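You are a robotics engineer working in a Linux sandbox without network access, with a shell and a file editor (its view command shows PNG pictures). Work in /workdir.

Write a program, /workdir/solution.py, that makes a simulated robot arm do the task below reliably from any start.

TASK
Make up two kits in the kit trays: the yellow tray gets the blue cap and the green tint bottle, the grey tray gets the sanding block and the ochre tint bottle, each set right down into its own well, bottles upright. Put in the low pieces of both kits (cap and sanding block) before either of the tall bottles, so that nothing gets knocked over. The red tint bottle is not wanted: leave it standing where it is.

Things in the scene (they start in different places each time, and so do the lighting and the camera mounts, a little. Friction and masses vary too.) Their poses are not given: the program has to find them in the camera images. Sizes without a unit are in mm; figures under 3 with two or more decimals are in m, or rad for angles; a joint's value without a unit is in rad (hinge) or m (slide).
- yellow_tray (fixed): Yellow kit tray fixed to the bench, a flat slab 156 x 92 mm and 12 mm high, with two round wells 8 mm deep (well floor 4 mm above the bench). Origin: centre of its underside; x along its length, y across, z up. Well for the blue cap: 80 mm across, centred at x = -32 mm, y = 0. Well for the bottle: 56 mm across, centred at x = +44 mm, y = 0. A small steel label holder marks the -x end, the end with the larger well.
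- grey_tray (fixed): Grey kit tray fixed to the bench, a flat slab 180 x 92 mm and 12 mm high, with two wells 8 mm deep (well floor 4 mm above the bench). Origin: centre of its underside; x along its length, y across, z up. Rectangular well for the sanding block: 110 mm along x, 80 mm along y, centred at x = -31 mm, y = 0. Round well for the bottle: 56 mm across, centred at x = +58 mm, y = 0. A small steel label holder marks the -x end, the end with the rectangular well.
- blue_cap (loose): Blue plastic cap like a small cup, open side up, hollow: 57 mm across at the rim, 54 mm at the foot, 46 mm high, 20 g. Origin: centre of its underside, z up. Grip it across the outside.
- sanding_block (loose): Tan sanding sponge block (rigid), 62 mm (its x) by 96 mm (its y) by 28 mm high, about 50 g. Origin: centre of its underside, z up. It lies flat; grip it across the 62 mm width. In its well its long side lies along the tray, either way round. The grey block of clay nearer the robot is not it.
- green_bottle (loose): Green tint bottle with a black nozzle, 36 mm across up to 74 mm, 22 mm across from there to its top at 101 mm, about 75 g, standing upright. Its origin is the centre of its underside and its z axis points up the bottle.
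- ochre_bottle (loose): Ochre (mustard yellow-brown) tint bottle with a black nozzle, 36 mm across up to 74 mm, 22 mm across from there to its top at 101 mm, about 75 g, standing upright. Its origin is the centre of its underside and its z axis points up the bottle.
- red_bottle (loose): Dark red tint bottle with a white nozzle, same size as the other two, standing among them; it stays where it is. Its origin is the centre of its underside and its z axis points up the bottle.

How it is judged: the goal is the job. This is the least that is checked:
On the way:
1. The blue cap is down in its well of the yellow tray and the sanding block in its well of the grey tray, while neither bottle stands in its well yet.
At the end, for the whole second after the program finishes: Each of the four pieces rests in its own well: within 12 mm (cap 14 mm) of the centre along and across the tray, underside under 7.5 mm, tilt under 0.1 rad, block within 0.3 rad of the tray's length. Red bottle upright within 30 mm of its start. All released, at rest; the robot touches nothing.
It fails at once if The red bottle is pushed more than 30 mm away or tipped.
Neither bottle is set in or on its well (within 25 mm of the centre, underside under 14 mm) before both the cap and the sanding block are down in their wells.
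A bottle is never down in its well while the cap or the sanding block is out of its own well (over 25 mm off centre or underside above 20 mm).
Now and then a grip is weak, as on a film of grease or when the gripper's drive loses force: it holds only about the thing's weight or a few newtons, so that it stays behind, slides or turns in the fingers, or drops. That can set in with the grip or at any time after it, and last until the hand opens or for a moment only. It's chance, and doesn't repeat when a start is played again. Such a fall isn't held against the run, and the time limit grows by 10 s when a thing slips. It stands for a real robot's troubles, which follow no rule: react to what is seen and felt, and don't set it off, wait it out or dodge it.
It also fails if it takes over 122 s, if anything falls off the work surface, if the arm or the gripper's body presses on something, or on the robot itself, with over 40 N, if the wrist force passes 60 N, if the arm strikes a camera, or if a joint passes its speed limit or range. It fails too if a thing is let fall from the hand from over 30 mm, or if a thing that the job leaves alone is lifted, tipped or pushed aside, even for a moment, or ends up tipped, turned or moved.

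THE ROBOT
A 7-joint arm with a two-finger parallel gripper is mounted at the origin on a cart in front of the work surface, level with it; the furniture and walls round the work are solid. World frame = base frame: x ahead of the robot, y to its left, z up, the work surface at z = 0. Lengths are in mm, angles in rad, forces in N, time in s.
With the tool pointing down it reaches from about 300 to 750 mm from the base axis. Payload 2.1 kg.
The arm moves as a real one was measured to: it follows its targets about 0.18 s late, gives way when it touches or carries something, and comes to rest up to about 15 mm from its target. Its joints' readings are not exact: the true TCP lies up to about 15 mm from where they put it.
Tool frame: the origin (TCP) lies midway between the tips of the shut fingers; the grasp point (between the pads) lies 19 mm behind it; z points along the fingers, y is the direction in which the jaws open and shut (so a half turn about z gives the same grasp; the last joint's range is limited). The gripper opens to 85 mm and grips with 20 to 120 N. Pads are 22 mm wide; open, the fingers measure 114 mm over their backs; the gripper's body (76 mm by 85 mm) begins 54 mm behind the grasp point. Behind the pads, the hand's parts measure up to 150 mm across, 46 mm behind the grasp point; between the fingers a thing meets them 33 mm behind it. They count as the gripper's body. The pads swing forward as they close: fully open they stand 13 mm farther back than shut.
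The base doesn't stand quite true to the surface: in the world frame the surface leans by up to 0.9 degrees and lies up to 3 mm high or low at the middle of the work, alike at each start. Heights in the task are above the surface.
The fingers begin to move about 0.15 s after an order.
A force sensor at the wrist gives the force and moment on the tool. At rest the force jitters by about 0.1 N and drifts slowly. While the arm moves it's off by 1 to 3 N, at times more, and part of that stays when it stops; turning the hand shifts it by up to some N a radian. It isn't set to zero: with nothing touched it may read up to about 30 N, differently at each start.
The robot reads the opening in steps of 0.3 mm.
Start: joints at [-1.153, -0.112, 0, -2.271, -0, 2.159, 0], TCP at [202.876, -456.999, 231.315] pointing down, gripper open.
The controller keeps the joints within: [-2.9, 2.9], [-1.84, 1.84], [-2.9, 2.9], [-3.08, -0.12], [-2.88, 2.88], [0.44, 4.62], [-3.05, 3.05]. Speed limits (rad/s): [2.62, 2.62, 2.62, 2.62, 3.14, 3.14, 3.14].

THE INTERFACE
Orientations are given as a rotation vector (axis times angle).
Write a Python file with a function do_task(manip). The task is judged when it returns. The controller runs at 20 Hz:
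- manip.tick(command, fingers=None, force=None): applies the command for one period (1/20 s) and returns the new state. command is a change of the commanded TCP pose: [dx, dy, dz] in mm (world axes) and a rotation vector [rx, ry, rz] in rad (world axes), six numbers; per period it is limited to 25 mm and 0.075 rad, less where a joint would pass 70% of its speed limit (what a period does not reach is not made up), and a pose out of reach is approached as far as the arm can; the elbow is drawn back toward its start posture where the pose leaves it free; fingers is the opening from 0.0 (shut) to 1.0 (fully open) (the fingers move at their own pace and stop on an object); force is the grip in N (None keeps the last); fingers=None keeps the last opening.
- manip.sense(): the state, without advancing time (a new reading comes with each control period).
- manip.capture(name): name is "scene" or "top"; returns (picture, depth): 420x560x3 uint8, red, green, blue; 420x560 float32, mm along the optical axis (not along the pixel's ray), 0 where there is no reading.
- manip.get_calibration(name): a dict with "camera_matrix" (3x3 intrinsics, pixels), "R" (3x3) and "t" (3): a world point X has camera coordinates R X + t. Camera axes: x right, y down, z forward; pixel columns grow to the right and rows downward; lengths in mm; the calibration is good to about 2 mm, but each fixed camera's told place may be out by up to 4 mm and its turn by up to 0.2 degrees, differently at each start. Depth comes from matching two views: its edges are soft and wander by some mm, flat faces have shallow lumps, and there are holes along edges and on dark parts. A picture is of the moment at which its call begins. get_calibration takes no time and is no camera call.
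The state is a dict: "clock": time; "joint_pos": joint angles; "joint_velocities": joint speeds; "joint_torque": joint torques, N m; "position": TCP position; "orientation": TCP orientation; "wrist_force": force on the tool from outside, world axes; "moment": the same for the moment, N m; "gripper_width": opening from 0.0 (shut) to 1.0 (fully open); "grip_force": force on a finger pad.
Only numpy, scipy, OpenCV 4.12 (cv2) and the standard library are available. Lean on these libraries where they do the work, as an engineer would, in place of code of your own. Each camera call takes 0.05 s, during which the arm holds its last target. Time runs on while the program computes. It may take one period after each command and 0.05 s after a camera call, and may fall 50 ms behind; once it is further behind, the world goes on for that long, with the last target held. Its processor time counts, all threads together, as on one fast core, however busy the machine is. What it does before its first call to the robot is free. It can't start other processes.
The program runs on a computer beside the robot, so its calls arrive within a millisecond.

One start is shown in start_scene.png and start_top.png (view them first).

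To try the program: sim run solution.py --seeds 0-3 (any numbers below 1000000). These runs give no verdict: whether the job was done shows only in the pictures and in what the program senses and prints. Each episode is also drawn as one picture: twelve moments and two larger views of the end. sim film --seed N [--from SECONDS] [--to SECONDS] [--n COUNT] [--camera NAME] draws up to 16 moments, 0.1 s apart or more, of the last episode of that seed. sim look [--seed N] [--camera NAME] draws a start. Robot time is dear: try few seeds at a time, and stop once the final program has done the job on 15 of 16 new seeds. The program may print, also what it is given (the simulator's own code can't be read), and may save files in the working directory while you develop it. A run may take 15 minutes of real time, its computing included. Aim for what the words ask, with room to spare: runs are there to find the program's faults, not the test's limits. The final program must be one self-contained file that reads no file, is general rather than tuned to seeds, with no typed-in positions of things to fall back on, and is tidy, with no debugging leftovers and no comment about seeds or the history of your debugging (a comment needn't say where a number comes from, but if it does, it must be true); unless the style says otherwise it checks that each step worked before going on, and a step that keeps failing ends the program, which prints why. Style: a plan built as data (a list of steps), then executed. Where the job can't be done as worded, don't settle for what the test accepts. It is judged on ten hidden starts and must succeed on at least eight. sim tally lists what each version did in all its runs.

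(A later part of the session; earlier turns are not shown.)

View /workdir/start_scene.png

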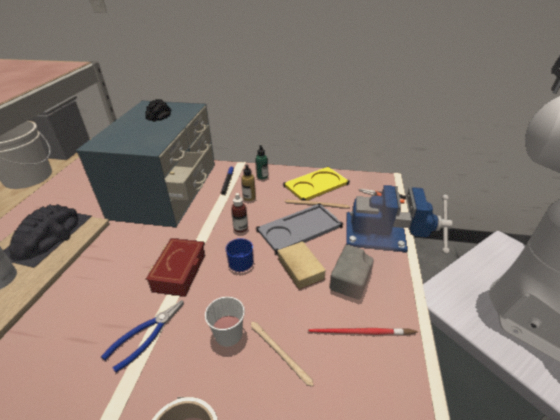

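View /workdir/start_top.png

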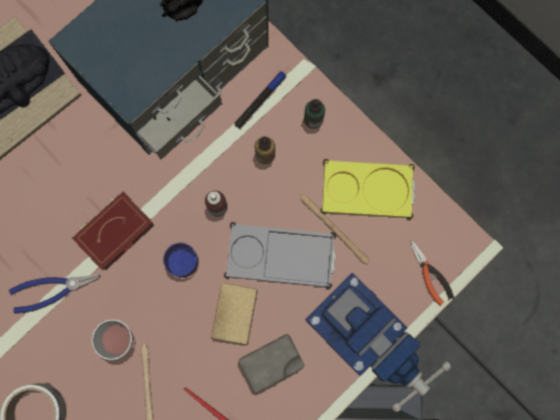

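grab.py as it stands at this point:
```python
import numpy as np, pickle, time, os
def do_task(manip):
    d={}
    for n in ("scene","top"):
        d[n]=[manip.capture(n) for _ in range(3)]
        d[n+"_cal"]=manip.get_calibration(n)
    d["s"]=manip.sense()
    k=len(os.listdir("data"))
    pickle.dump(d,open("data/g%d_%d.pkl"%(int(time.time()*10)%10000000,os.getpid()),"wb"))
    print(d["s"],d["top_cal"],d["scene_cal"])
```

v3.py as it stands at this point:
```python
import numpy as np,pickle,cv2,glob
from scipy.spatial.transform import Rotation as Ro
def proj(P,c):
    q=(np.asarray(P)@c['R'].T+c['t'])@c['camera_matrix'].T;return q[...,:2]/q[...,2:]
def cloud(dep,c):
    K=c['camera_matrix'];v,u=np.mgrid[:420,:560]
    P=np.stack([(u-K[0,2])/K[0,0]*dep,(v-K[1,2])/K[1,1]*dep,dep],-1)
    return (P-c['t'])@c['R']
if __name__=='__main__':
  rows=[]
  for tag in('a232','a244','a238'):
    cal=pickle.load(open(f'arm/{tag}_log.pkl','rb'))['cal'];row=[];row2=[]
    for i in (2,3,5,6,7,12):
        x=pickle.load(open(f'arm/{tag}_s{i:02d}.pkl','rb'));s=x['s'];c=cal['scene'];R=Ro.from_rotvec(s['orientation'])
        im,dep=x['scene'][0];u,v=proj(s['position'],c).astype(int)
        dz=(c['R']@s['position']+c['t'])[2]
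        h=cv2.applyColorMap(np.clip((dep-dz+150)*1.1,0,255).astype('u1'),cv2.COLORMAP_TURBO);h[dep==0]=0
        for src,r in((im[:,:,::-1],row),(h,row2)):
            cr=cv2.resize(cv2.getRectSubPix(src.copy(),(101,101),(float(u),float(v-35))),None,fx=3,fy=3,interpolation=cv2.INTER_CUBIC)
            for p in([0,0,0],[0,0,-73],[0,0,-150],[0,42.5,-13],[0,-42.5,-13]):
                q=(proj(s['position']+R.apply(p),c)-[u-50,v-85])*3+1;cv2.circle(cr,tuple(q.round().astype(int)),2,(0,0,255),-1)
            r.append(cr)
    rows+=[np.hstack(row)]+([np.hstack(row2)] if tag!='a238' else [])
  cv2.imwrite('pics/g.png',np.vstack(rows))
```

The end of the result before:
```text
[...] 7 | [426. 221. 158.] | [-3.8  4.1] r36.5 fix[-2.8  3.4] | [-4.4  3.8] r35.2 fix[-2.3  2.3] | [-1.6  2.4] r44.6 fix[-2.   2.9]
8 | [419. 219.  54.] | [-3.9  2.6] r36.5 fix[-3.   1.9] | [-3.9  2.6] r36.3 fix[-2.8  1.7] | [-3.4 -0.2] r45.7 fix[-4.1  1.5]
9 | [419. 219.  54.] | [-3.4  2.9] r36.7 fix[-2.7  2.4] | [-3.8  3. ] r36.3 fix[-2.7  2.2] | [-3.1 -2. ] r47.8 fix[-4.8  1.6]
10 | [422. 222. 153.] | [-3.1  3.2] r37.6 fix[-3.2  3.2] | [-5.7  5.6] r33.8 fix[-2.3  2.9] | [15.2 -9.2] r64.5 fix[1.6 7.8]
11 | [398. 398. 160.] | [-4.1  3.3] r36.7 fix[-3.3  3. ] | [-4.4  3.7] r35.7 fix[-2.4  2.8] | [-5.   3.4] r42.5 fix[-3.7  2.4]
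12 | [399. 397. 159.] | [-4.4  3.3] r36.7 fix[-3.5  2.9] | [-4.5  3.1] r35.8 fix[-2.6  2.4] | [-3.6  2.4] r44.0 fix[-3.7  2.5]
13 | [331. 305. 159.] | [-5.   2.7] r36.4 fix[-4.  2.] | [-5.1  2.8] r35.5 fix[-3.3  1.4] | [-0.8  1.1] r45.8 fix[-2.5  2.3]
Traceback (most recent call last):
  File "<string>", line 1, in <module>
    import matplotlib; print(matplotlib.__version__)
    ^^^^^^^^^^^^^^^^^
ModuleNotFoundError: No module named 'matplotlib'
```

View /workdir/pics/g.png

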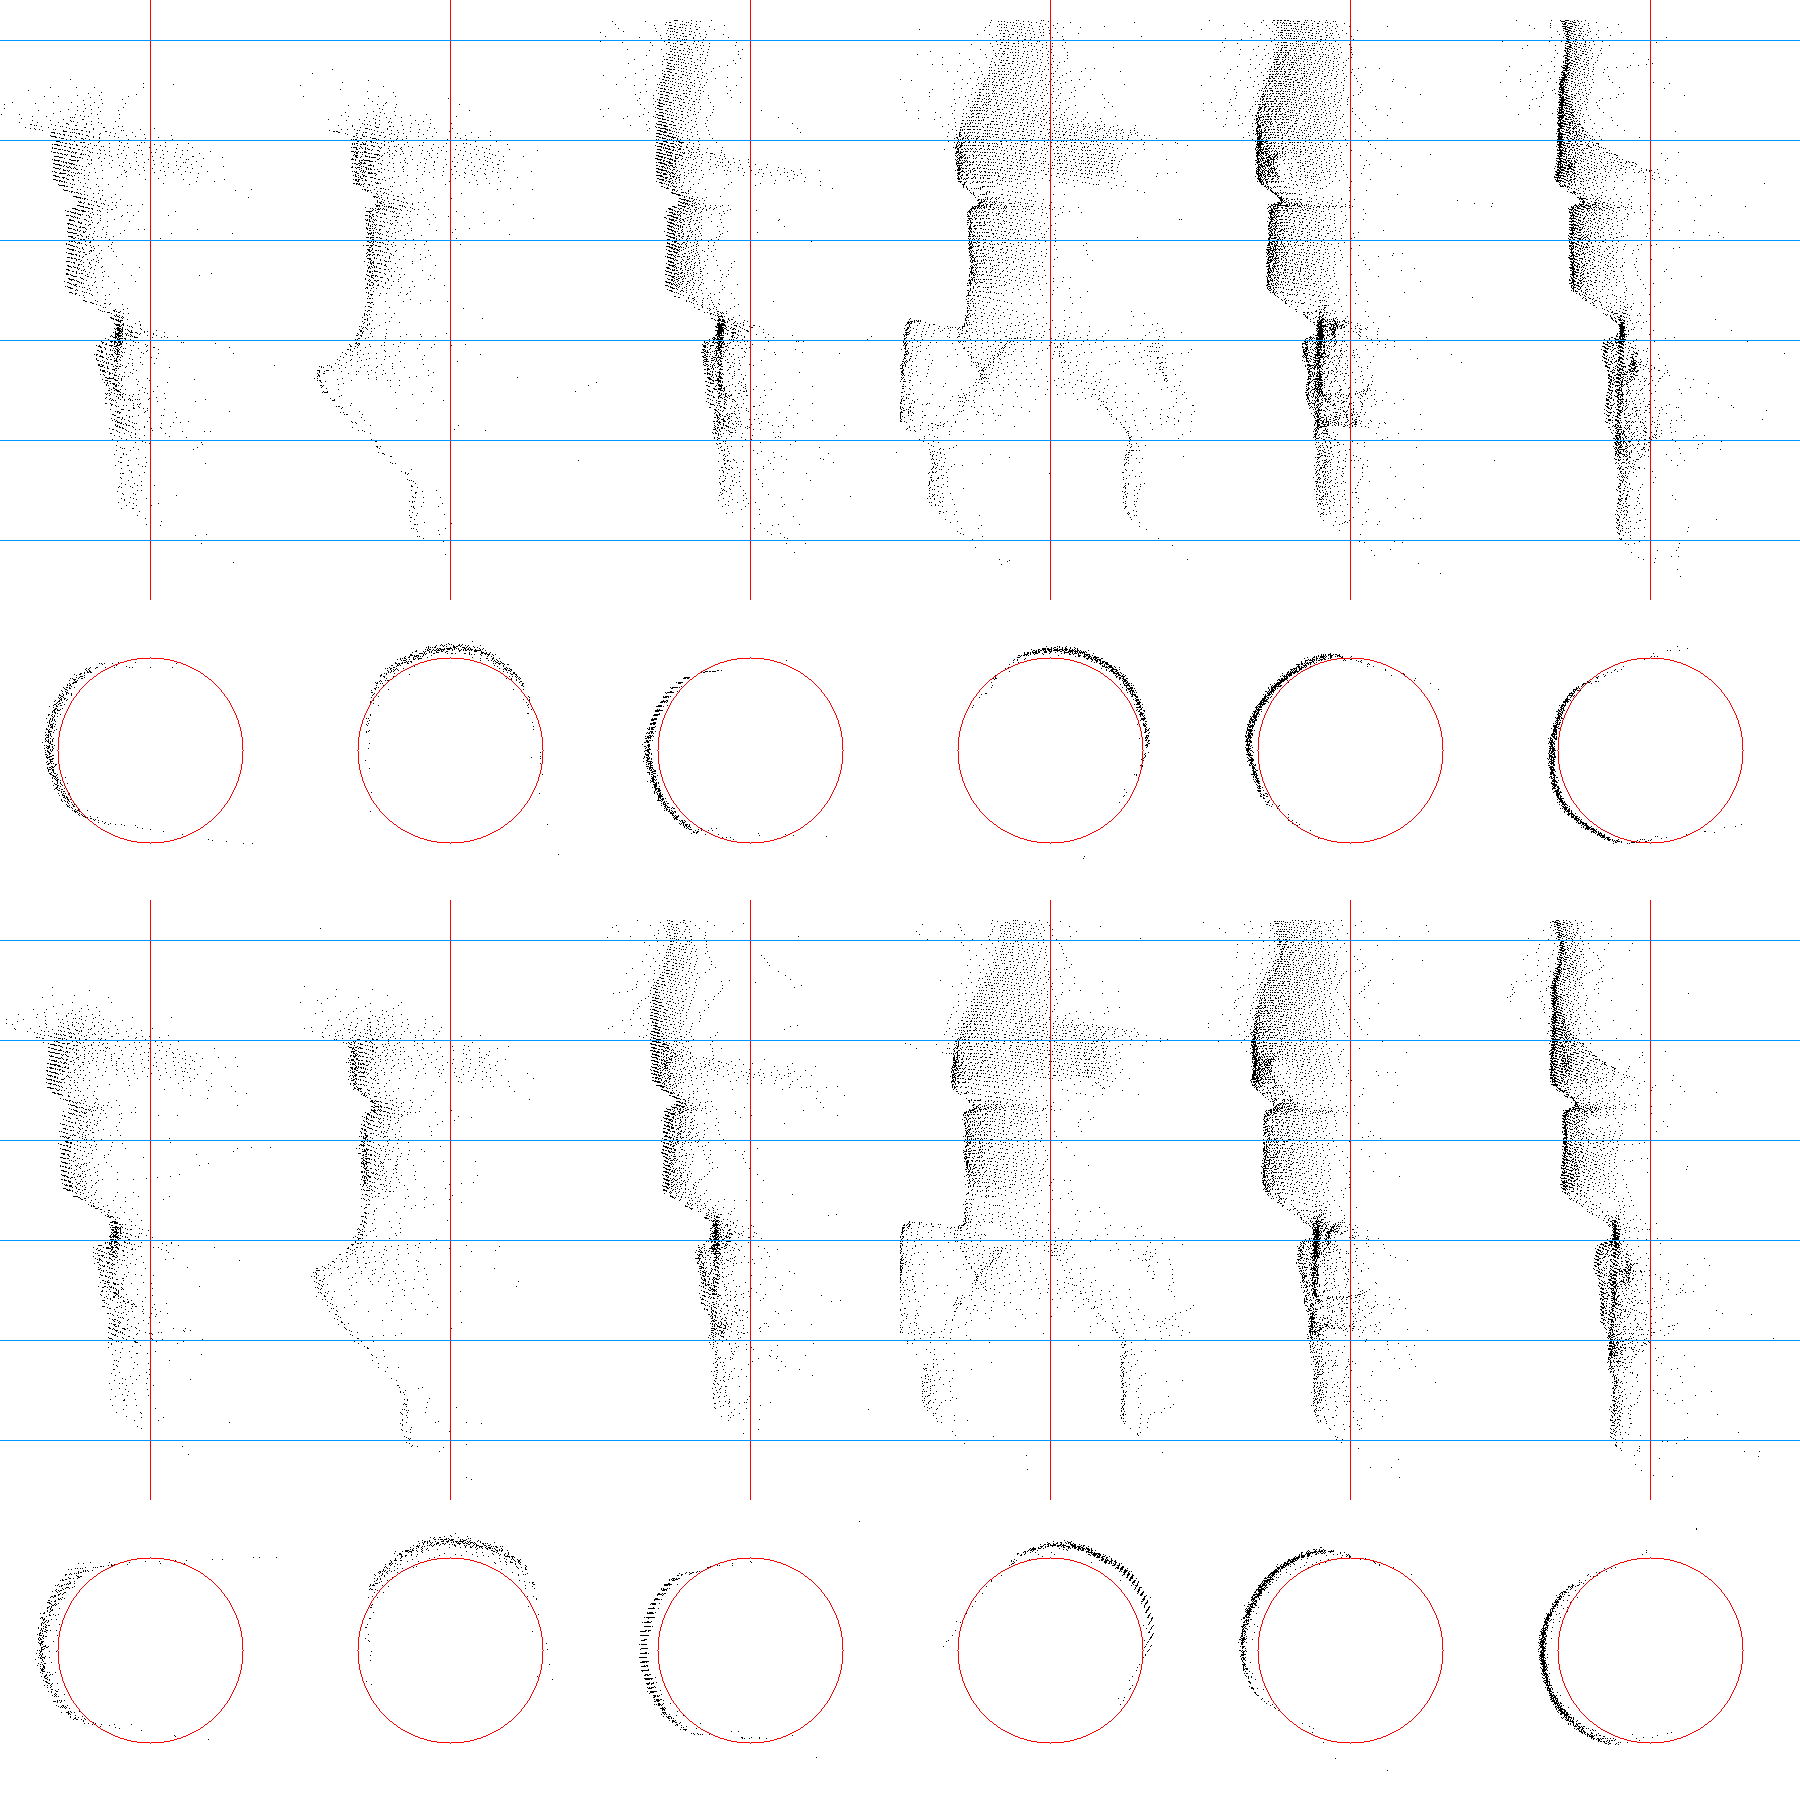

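```bash
cd /workdir; sed -i 's/range(3)/range(4)/; /print/d' grab.py; sim run grab.py --seeds 8-23 | tail -1
cat > v5.py <<'E'
from v3 import *
L=pickle.load(open('arm/a232_log.pkl','rb'))['log']
c=np.array([l[0] for l in L]);p=np.array([l[2]['position'] for l in L]);f=np.array([l[2]['wrist_force'] for l in L])
np.set_printoptions(suppress=True,precision=1,linewidth=200)
for d in range(1,7): print(d,np.abs(p[d:]-c[:-d]).mean(0))
for i in list(range(135,190,1))+list(range(270,320,2)): print(i,c[i],p[i]-c[i-3],f[i],round(L[i][2]['gripper_width'],3))
print([ (round(l[2]['gripper_width'],2),round(l[2]['grip_force'],1)) for l in L[105:135]])
E
python3 v5.py
python3 - <<'E'
import numpy as np, pickle, glob, cv2
D=[pickle.load(open(f,'rb')) for f in sorted(glob.glob('/workdir/data/g*.pkl'))][8:]
ims=[d['top'][0][0][50:380,130:480,::-1] for d in D]
cv2.imwrite('/workdir/pics/all_top.png',cv2.resize(np.vstack([np.hstack(ims[i:i+4]) for i in range(0,16,4)]),None,fx=1.35,fy=1.35,interpolation=cv2.INTER_CUBIC))
E
```

View /workdir/pics/all_top.png

```text
16 run
1 [6.8 6.9 5.5]
2 [5.4 5.3 4.6]
3 [4.2 3.7 3.7]
4 [3.5 2.7 2.9]
5 [3.2 3.5 2.9]
6 [4.3 5.2 3.2]
135 [540.   50.  157.2] [-4.2 -4.  -1.6] [ 1.4 -8.2 -3.7] 0.0
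136 [540.   50.  149.6] [-4.2 -4.  -1.6] [ 1.4 -8.2 -3.7] 0.0
137 [540.   50.  138.4] [-4.2 -4.  -1.8] [ 1.3 -8.4 -3.2] 0.0
138 [540.   50.  124.8] [-3.8 -3.9  0. ] [ 1.1 -8.8 -2.2] 0.0
139 [540.  50. 110.] [-2.8 -3.7  4.9] [ 1.  -8.4 -1.4] 0.0
140 [540.   50.   95.2] [-1.5 -3.3 10.6] [ 1.1 -7.7 -1.7] 0.0
141 [540.   50.   81.6] [-0.3 -2.8 15.6] [ 1.4 -8.2 -1.6] 0.0
142 [540.   50.   70.4] [ 0.4 -2.2 18.7] [ 2.6 -8.1 -1.7] 0.0
143 [540.   50.   62.8] [ 0.6 -1.7 19.7] [ 1.1 -7.8 -2.7] 0.0
144 [540.  50.  60.] [ 0.4 -1.4 18.4] [ 0.8 -7.3 -4.7] 0.0
145 [540.  50.  60.] [-0.1 -1.  15.3] [ 0.9 -8.1 -4.5] 0.0
146 [540.  50.  60.] [-0.7 -0.8 10.3] [ 1.7 -8.8 -5.5] 0.0
147 [540.  50.  60.] [-1.3 -0.7  3.4] [ 1.7 -7.4 -6.3] 0.0
148 [540.  50.  60.] [-1.9 -0.7 -3.1] [ 0.8 -8.1 -5.7] 0.0
149 [540.  50.  60.] [-2.1 -0.8 -6.7] [ 1.2 -8.2 -4.9] 0.0
150 [540.  50.  60.] [-2.1 -0.8 -7.6] [ 1.5 -8.5 -4.9] 0.0
151 [540.  50.  60.] [-1.8 -0.9 -7.3] [ 1.6 -8.3 -3.8] 0.0
152 [540.  50.  60.] [-1.4 -0.8 -6.6] [ 1.8 -8.1 -4.1] 0.0
153 [540.  50.  60.] [-1.1 -0.7 -6.1] [ 1.7 -8.2 -3.7] 0.0
154 [540.  50.  60.] [-0.9 -0.6 -5.5] [ 1.4 -8.1 -3.6] 0.0
155 [540.  50.  60.] [-0.7 -0.6 -5.1] [ 1.3 -8.  -3.8] 0.0
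156 [540.  50.  60.] [-0.6 -0.5 -4.9] [ 1.4 -8.2 -3.8] 0.0
157 [540.  50.  60.] [-0.5 -0.6 -4.8] [ 1.3 -8.2 -3.8] 0.0
158 [540.  50.  60.] [-0.5 -0.6 -4.8] [ 1.5 -8.2 -3.8] 0.0
159 [540.  50.  60.] [-0.5 -0.7 -4.8] [ 1.3 -8.2 -3.9] 0.0
160 [540.  50.  60.] [-0.5 -0.8 -4.8] [ 1.4 -8.2 -3.8] 0.0
161 [540.   50.   60.2] [-0.5 -0.9 -4.8] [ 1.3 -8.2 -3.8] 0.0
162 [540.   50.   60.8] [-0.5 -0.9 -4.8] [ 1.5 -8.2 -3.8] 0.0
163 [540.   50.   61.9] [-0.5 -0.9 -4.8] [ 1.4 -8.2 -3.8] 0.0
164 [540.   50.   63.3] [-0.5 -0.7 -5. ] [ 1.5 -8.2 -3.9] 0.0
165 [540.  50.  65.] [-0.3 -0.5 -5.3] [ 1.5 -8.  -4. ] 0.0
166 [540.  50.  67.] [-0.1 -0.1 -5.8] [ 1.3 -8.3 -3.9] 0.0
167 [540.   50.   69.4] [ 0.3  0.2 -6.4] [ 1.2 -8.  -4.5] 0.0
168 [540.  50.  72.] [ 0.9  0.5 -6.9] [ 1.4 -8.  -4.2] 0.0
169 [540.   50.   74.9] [ 1.7  0.5 -7.3] [ 1.5 -8.3 -4.2] 0.0
170 [540.  50.  78.] [ 2.5  0.6 -7.8] [ 1.9 -7.9 -3.9] 0.0
171 [540.   50.   81.3] [ 3.   0.7 -8.2] [ 1.5 -8.  -3.9] 0.0
172 [540.   50.   84.7] [ 3.2  1.1 -8.5] [ 1.9 -8.7 -4. ] 0.0
173 [540.   50.   88.4] [ 3.2  1.8 -8.7] [ 1.9 -8.3 -3.7] 0.0
174 [540.   50.   92.1] [ 3.1  2.5 -8.9] [ 1.4 -8.  -3.5] 0.0
175 [540.  50.  96.] [ 3.   3.2 -8.9] [ 1.6 -8.6 -3. ] 0.0
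176 [540.   50.   99.9] [ 2.8  3.7 -8.9] [ 1.6 -8.3 -3.6] 0.0
177 [540.   50.  103.9] [ 2.6  4.1 -8.9] [ 1.4 -8.2 -4.1] 0.0
178 [540.  50. 108.] [ 2.4  4.2 -8.8] [ 1.6 -8.1 -4.5] 0.0
179 [540.  50. 112.] [ 2.3  4.3 -8.6] [ 2.1 -7.6 -4.1] 0.0
180 [540.   50.  116.1] [ 2.2  4.2 -8.5] [ 2.6 -7.7 -3.2] 0.0
181 [540.   50.  120.1] [ 2.2  4.1 -8.4] [ 2.3 -8.  -3.9] 0.0
182 [540.  50. 124.] [ 2.2  3.9 -8.2] [ 1.7 -8.2 -3. ] 0.0
183 [540.   50.  127.9] [ 2.2  3.8 -8.1] [ 1.7 -7.8 -3.3] 0.0
184 [540.   50.  131.6] [ 2.2  3.7 -8. ] [ 1.8 -8.  -3.4] 0.0
185 [540.   50.  135.3] [ 2.3  3.6 -7.9] [ 2.7 -8.6 -3.9] 0.0
186 [540.   50.  138.7] [ 2.3  3.5 -7.8] [ 1.9 -8.4 -3.5] 0.0
187 [540.  50. 142.] [ 2.3  3.4 -7.7] [ 1.9 -8.  -4.1] 0.0
188 [540.   50.  145.1] [ 2.4  3.2 -7.6] [ 1.6 -7.7 -2.9] 0.0
189 [540.  50. 148.] [ 2.4  3.1 -7.6] [ 2.1 -7.8 -4.2] 0.0
270 [652.8 154.8 160. ] [-1.9 -3.7  0.1] [ 1.4 -8.5 -3.9] 1.001
272 [633.7 160.2 160. ] [ 5.7 -4.4 -0.5] [ 2.3 -8.6 -3.4] 1.001
274 [609.6 166.9 160. ] [13.6 -4.4 -2.9] [ 2.5 -9.4 -4.1] 1.001
276 [582.  174.6 160. ] [20.5 -2.6 -5. ] [ 2.6 -8.8 -4.4] 1.001
278 [552.5 182.9 160. ] [25.7  0.5 -5.6] [ 3.1 -9.1 -3.9] 1.001
280 [522.6 191.3 160. ] [28.4  3.8 -4.9] [ 1.6 -8.7 -3.8] 1.001
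282 [493.9 199.3 160. ] [28.9  6.5 -3.6] [ 1.3 -8.  -3.7] 1.001
284 [467.8 206.6 160. ] [27.6  8.1 -2.4] [ 1.1 -7.9 -4.1] 1.001
286 [446.  212.7 160. ] [24.9  8.5 -1.8] [ 1.3 -7.3 -4.8] 1.001
288 [429.9 217.2 160. ] [21.5  8.1 -1.6] [ 0.7 -8.  -3.5] 1.001
290 [421.2 219.7 160. ] [17.8  6.9 -1.6] [ 0.9 -8.3 -3.7] 1.001
292 [420. 220. 160.] [13.9  5.2 -1.6] [ 0.3 -8.  -4.3] 1.001
294 [420. 220. 160.] [ 9.5  3.6 -1.4] [ 0.6 -8.1 -4. ] 1.001
296 [420. 220. 160.] [ 6.3  2.1 -1.3] [ 1.1 -8.4 -3.9] 1.001
298 [420. 220. 160.] [ 5.6  1.7 -1.6] [ 1.3 -8.3 -3.8] 1.001
300 [420. 220. 160.] [ 5.4  1.6 -2. ] [ 1.6 -8.3 -3.9] 1.001
302 [420. 220. 160.] [ 5.4  1.5 -2. ] [ 1.3 -8.2 -3.9] 1.001
304 [420. 220. 160.] [ 5.6  1.4 -2. ] [ 1.5 -8.2 -3.7] 1.001
306 [420. 220. 160.] [ 5.7  1.2 -2.1] [ 1.3 -8.2 -3.6] 1.001
308 [420.  220.  157.2] [ 6.   0.6 -2. ] [ 1.4 -8.3 -3.7] 1.001
310 [420.  220.  138.4] [ 5.9  0.6 -2.5] [ 1.9 -7.8 -3.3] 1.001
312 [420. 220. 110.] [5.4 0.4 3.5] [ 1.6 -8.3 -2.5] 1.001
314 [420.  220.   81.6] [ 4.2  0.1 13.9] [ 1.6 -8.6 -2.9] 1.001
316 [420.  220.   62.8] [ 2.5 -0.1 18.9] [ 1.4 -8.1 -2.5] 1.001
318 [420. 220.  60.] [ 0.4 -0.5 15.9] [ 1.7 -7.7 -5.8] 1.001
[(1.0, 0.0), (1.0, 0.0), (1.0, 0.0), (1.0, 0.0), (1.0, 0.0), (1.0, 0.0), (1.0, 0.0), (1.0, 0.0), (1.0, 0.0), (0.93, 0.0), (0.86, 0.0), (0.78, 0.0), (0.69, 0.0), (0.6, 0.0), (0.51, 0.0), (0.42, 0.0), (0.33, 0.0), (0.24, 0.0), (0.14, 0.0), (0.05, 0.0), (0.0, 0.0), (0.0, 0.0), (0.0, 0.0), (0.0, 0.0), (0.0, 0.0), (0.0, 0.0), (0.0, 0.0), (0.0, 0.0), (0.0, 0.0), (0.0, 0.0)]
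```

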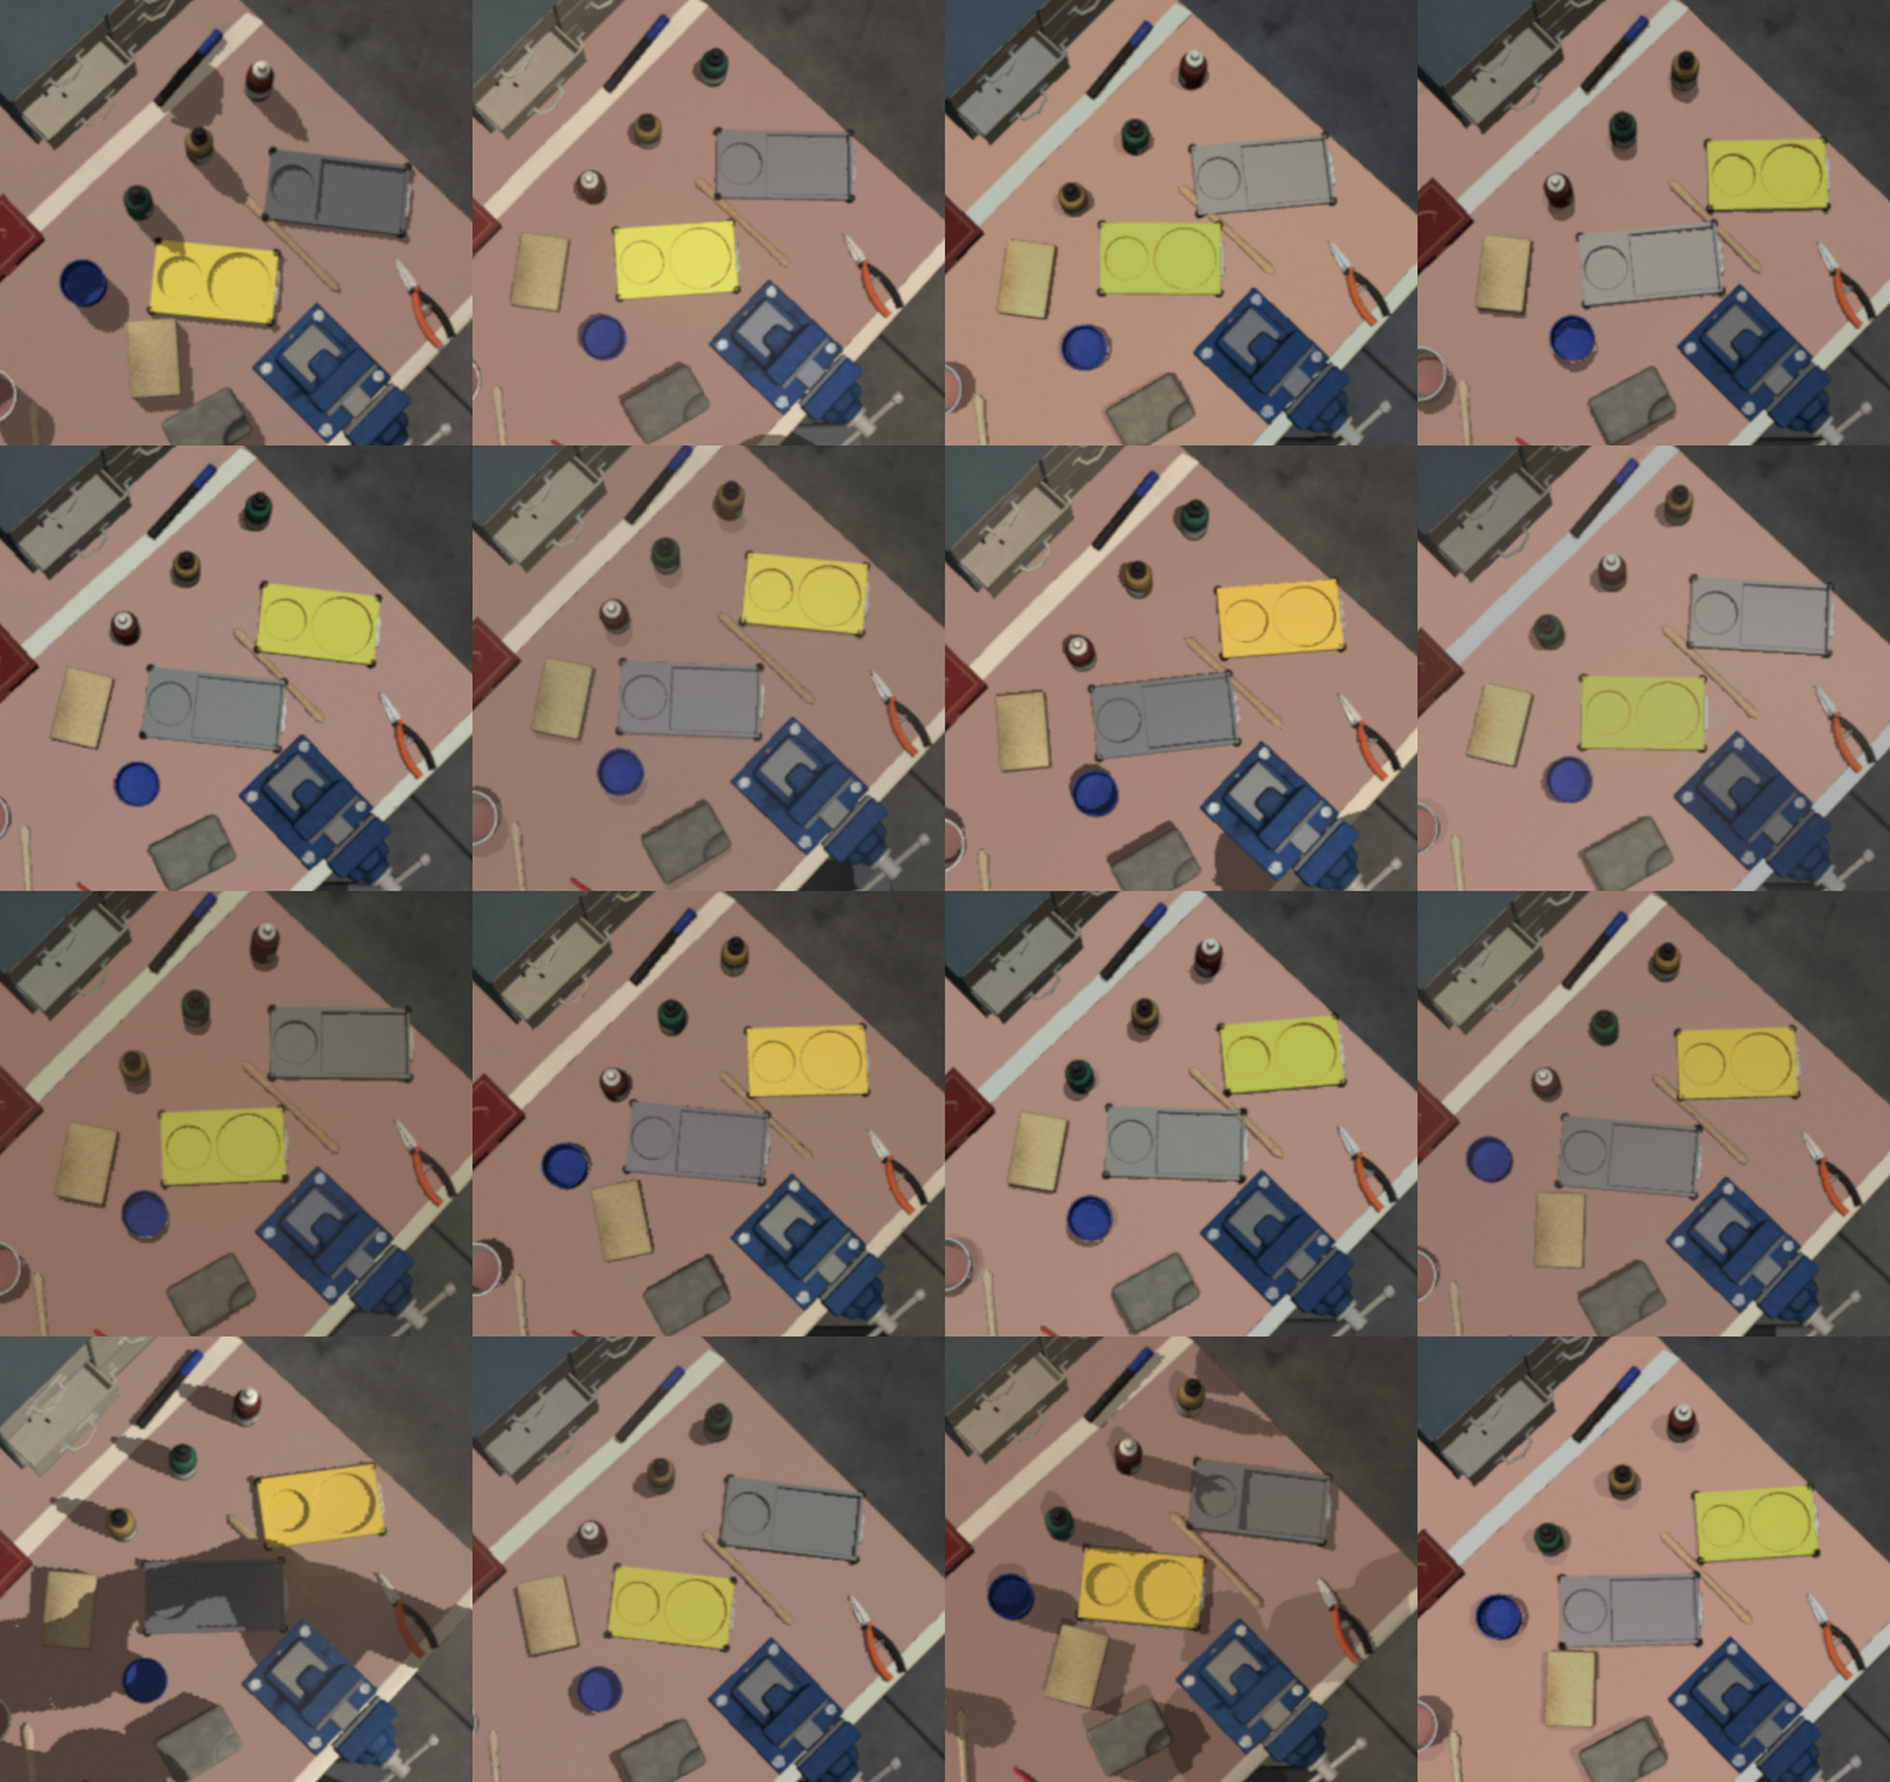

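```bash
cd /workdir; cat > v6.py <<'E'
from v3 import *
D=[pickle.load(open(f,'rb')) for f in sorted(glob.glob('data/g*.pkl'))]
rows=[];sc=np.full((1000,1000,3),255,'u1')
for k,d in enumerate(D):
    im=np.mean([a[0] for a in d['top']],0);dep=np.median([a[1] for a in d['top']],0);P=cloud(dep,d['top_cal'])
    l=np.log(im+4);ch=np.stack([l[...,0]-l[...,1],(l[...,0]+l[...,1])/2-l[...,2]],-1)
    m=(abs(P[...,2])<8)&(dep>0);t=np.median(ch[m],0);print(k,t.round(3));ch-=t
    for c,col in zip(ch[60:350,150:450].reshape(-1,2)[::7],im[60:350,150:450].reshape(-1,3)[::7]):
        cv2.circle(sc,(int(600+c[0]*500),int(450-c[1]*300)),0,tuple(map(int,col[::-1])))
    if k in (8,20,22,15,16,6):
        o=[im[...,::-1].astype('u1')]+[cv2.applyColorMap(np.clip(128+ch[...,i]*s,0,255).astype('u1'),cv2.COLORMAP_TURBO) for i,s in((0,300),(1,150))]
        rows.append(np.vstack([x[60:360,150:460] for x in o]))
for v in np.arange(-1.4,1.5,.2):
    cv2.putText(sc,'%.1f'%v,(int(600+v*500)-10,990),0,.4,(0,0,0));cv2.putText(sc,'%.1f'%v,(0,int(450-v*300)),0,.4,(0,0,0))
    cv2.line(sc,(int(600+v*500),0),(int(600+v*500),980),(220,220,220));cv2.line(sc,(30,int(450-v*300)),(1000,int(450-v*300)),(220,220,220))
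cv2.imwrite('pics/g.png',np.hstack(rows));cv2.imwrite('pics/sc.png',sc)
E
python3 v6.py | tr '\n' ' '
```

View /workdir/pics/g.png

View /workdir/pics/sc.png

```text
0 [0.214 0.223] 1 [0.226 0.256] 2 [0.208 0.193] 3 [0.205 0.209] 4 [0.211 0.236] 5 [0.205 0.216] 6 [0.207 0.187] 7 [0.21  0.206] 8 [0.21  0.205] 9 [0.223 0.226] 10 [0.218 0.26 ] 11 [0.213 0.218] 12 [0.202 0.194] 13 [0.193 0.197] 14 [0.222 0.223] 15 [0.203 0.216] 16 [0.244 0.273] 17 [0.216 0.229] 18 [0.209 0.215] 19 [0.216 0.213] 20 [0.197 0.204] 21 [0.203 0.192] 22 [0.23  0.247] 23 [0.233 0.231]
```

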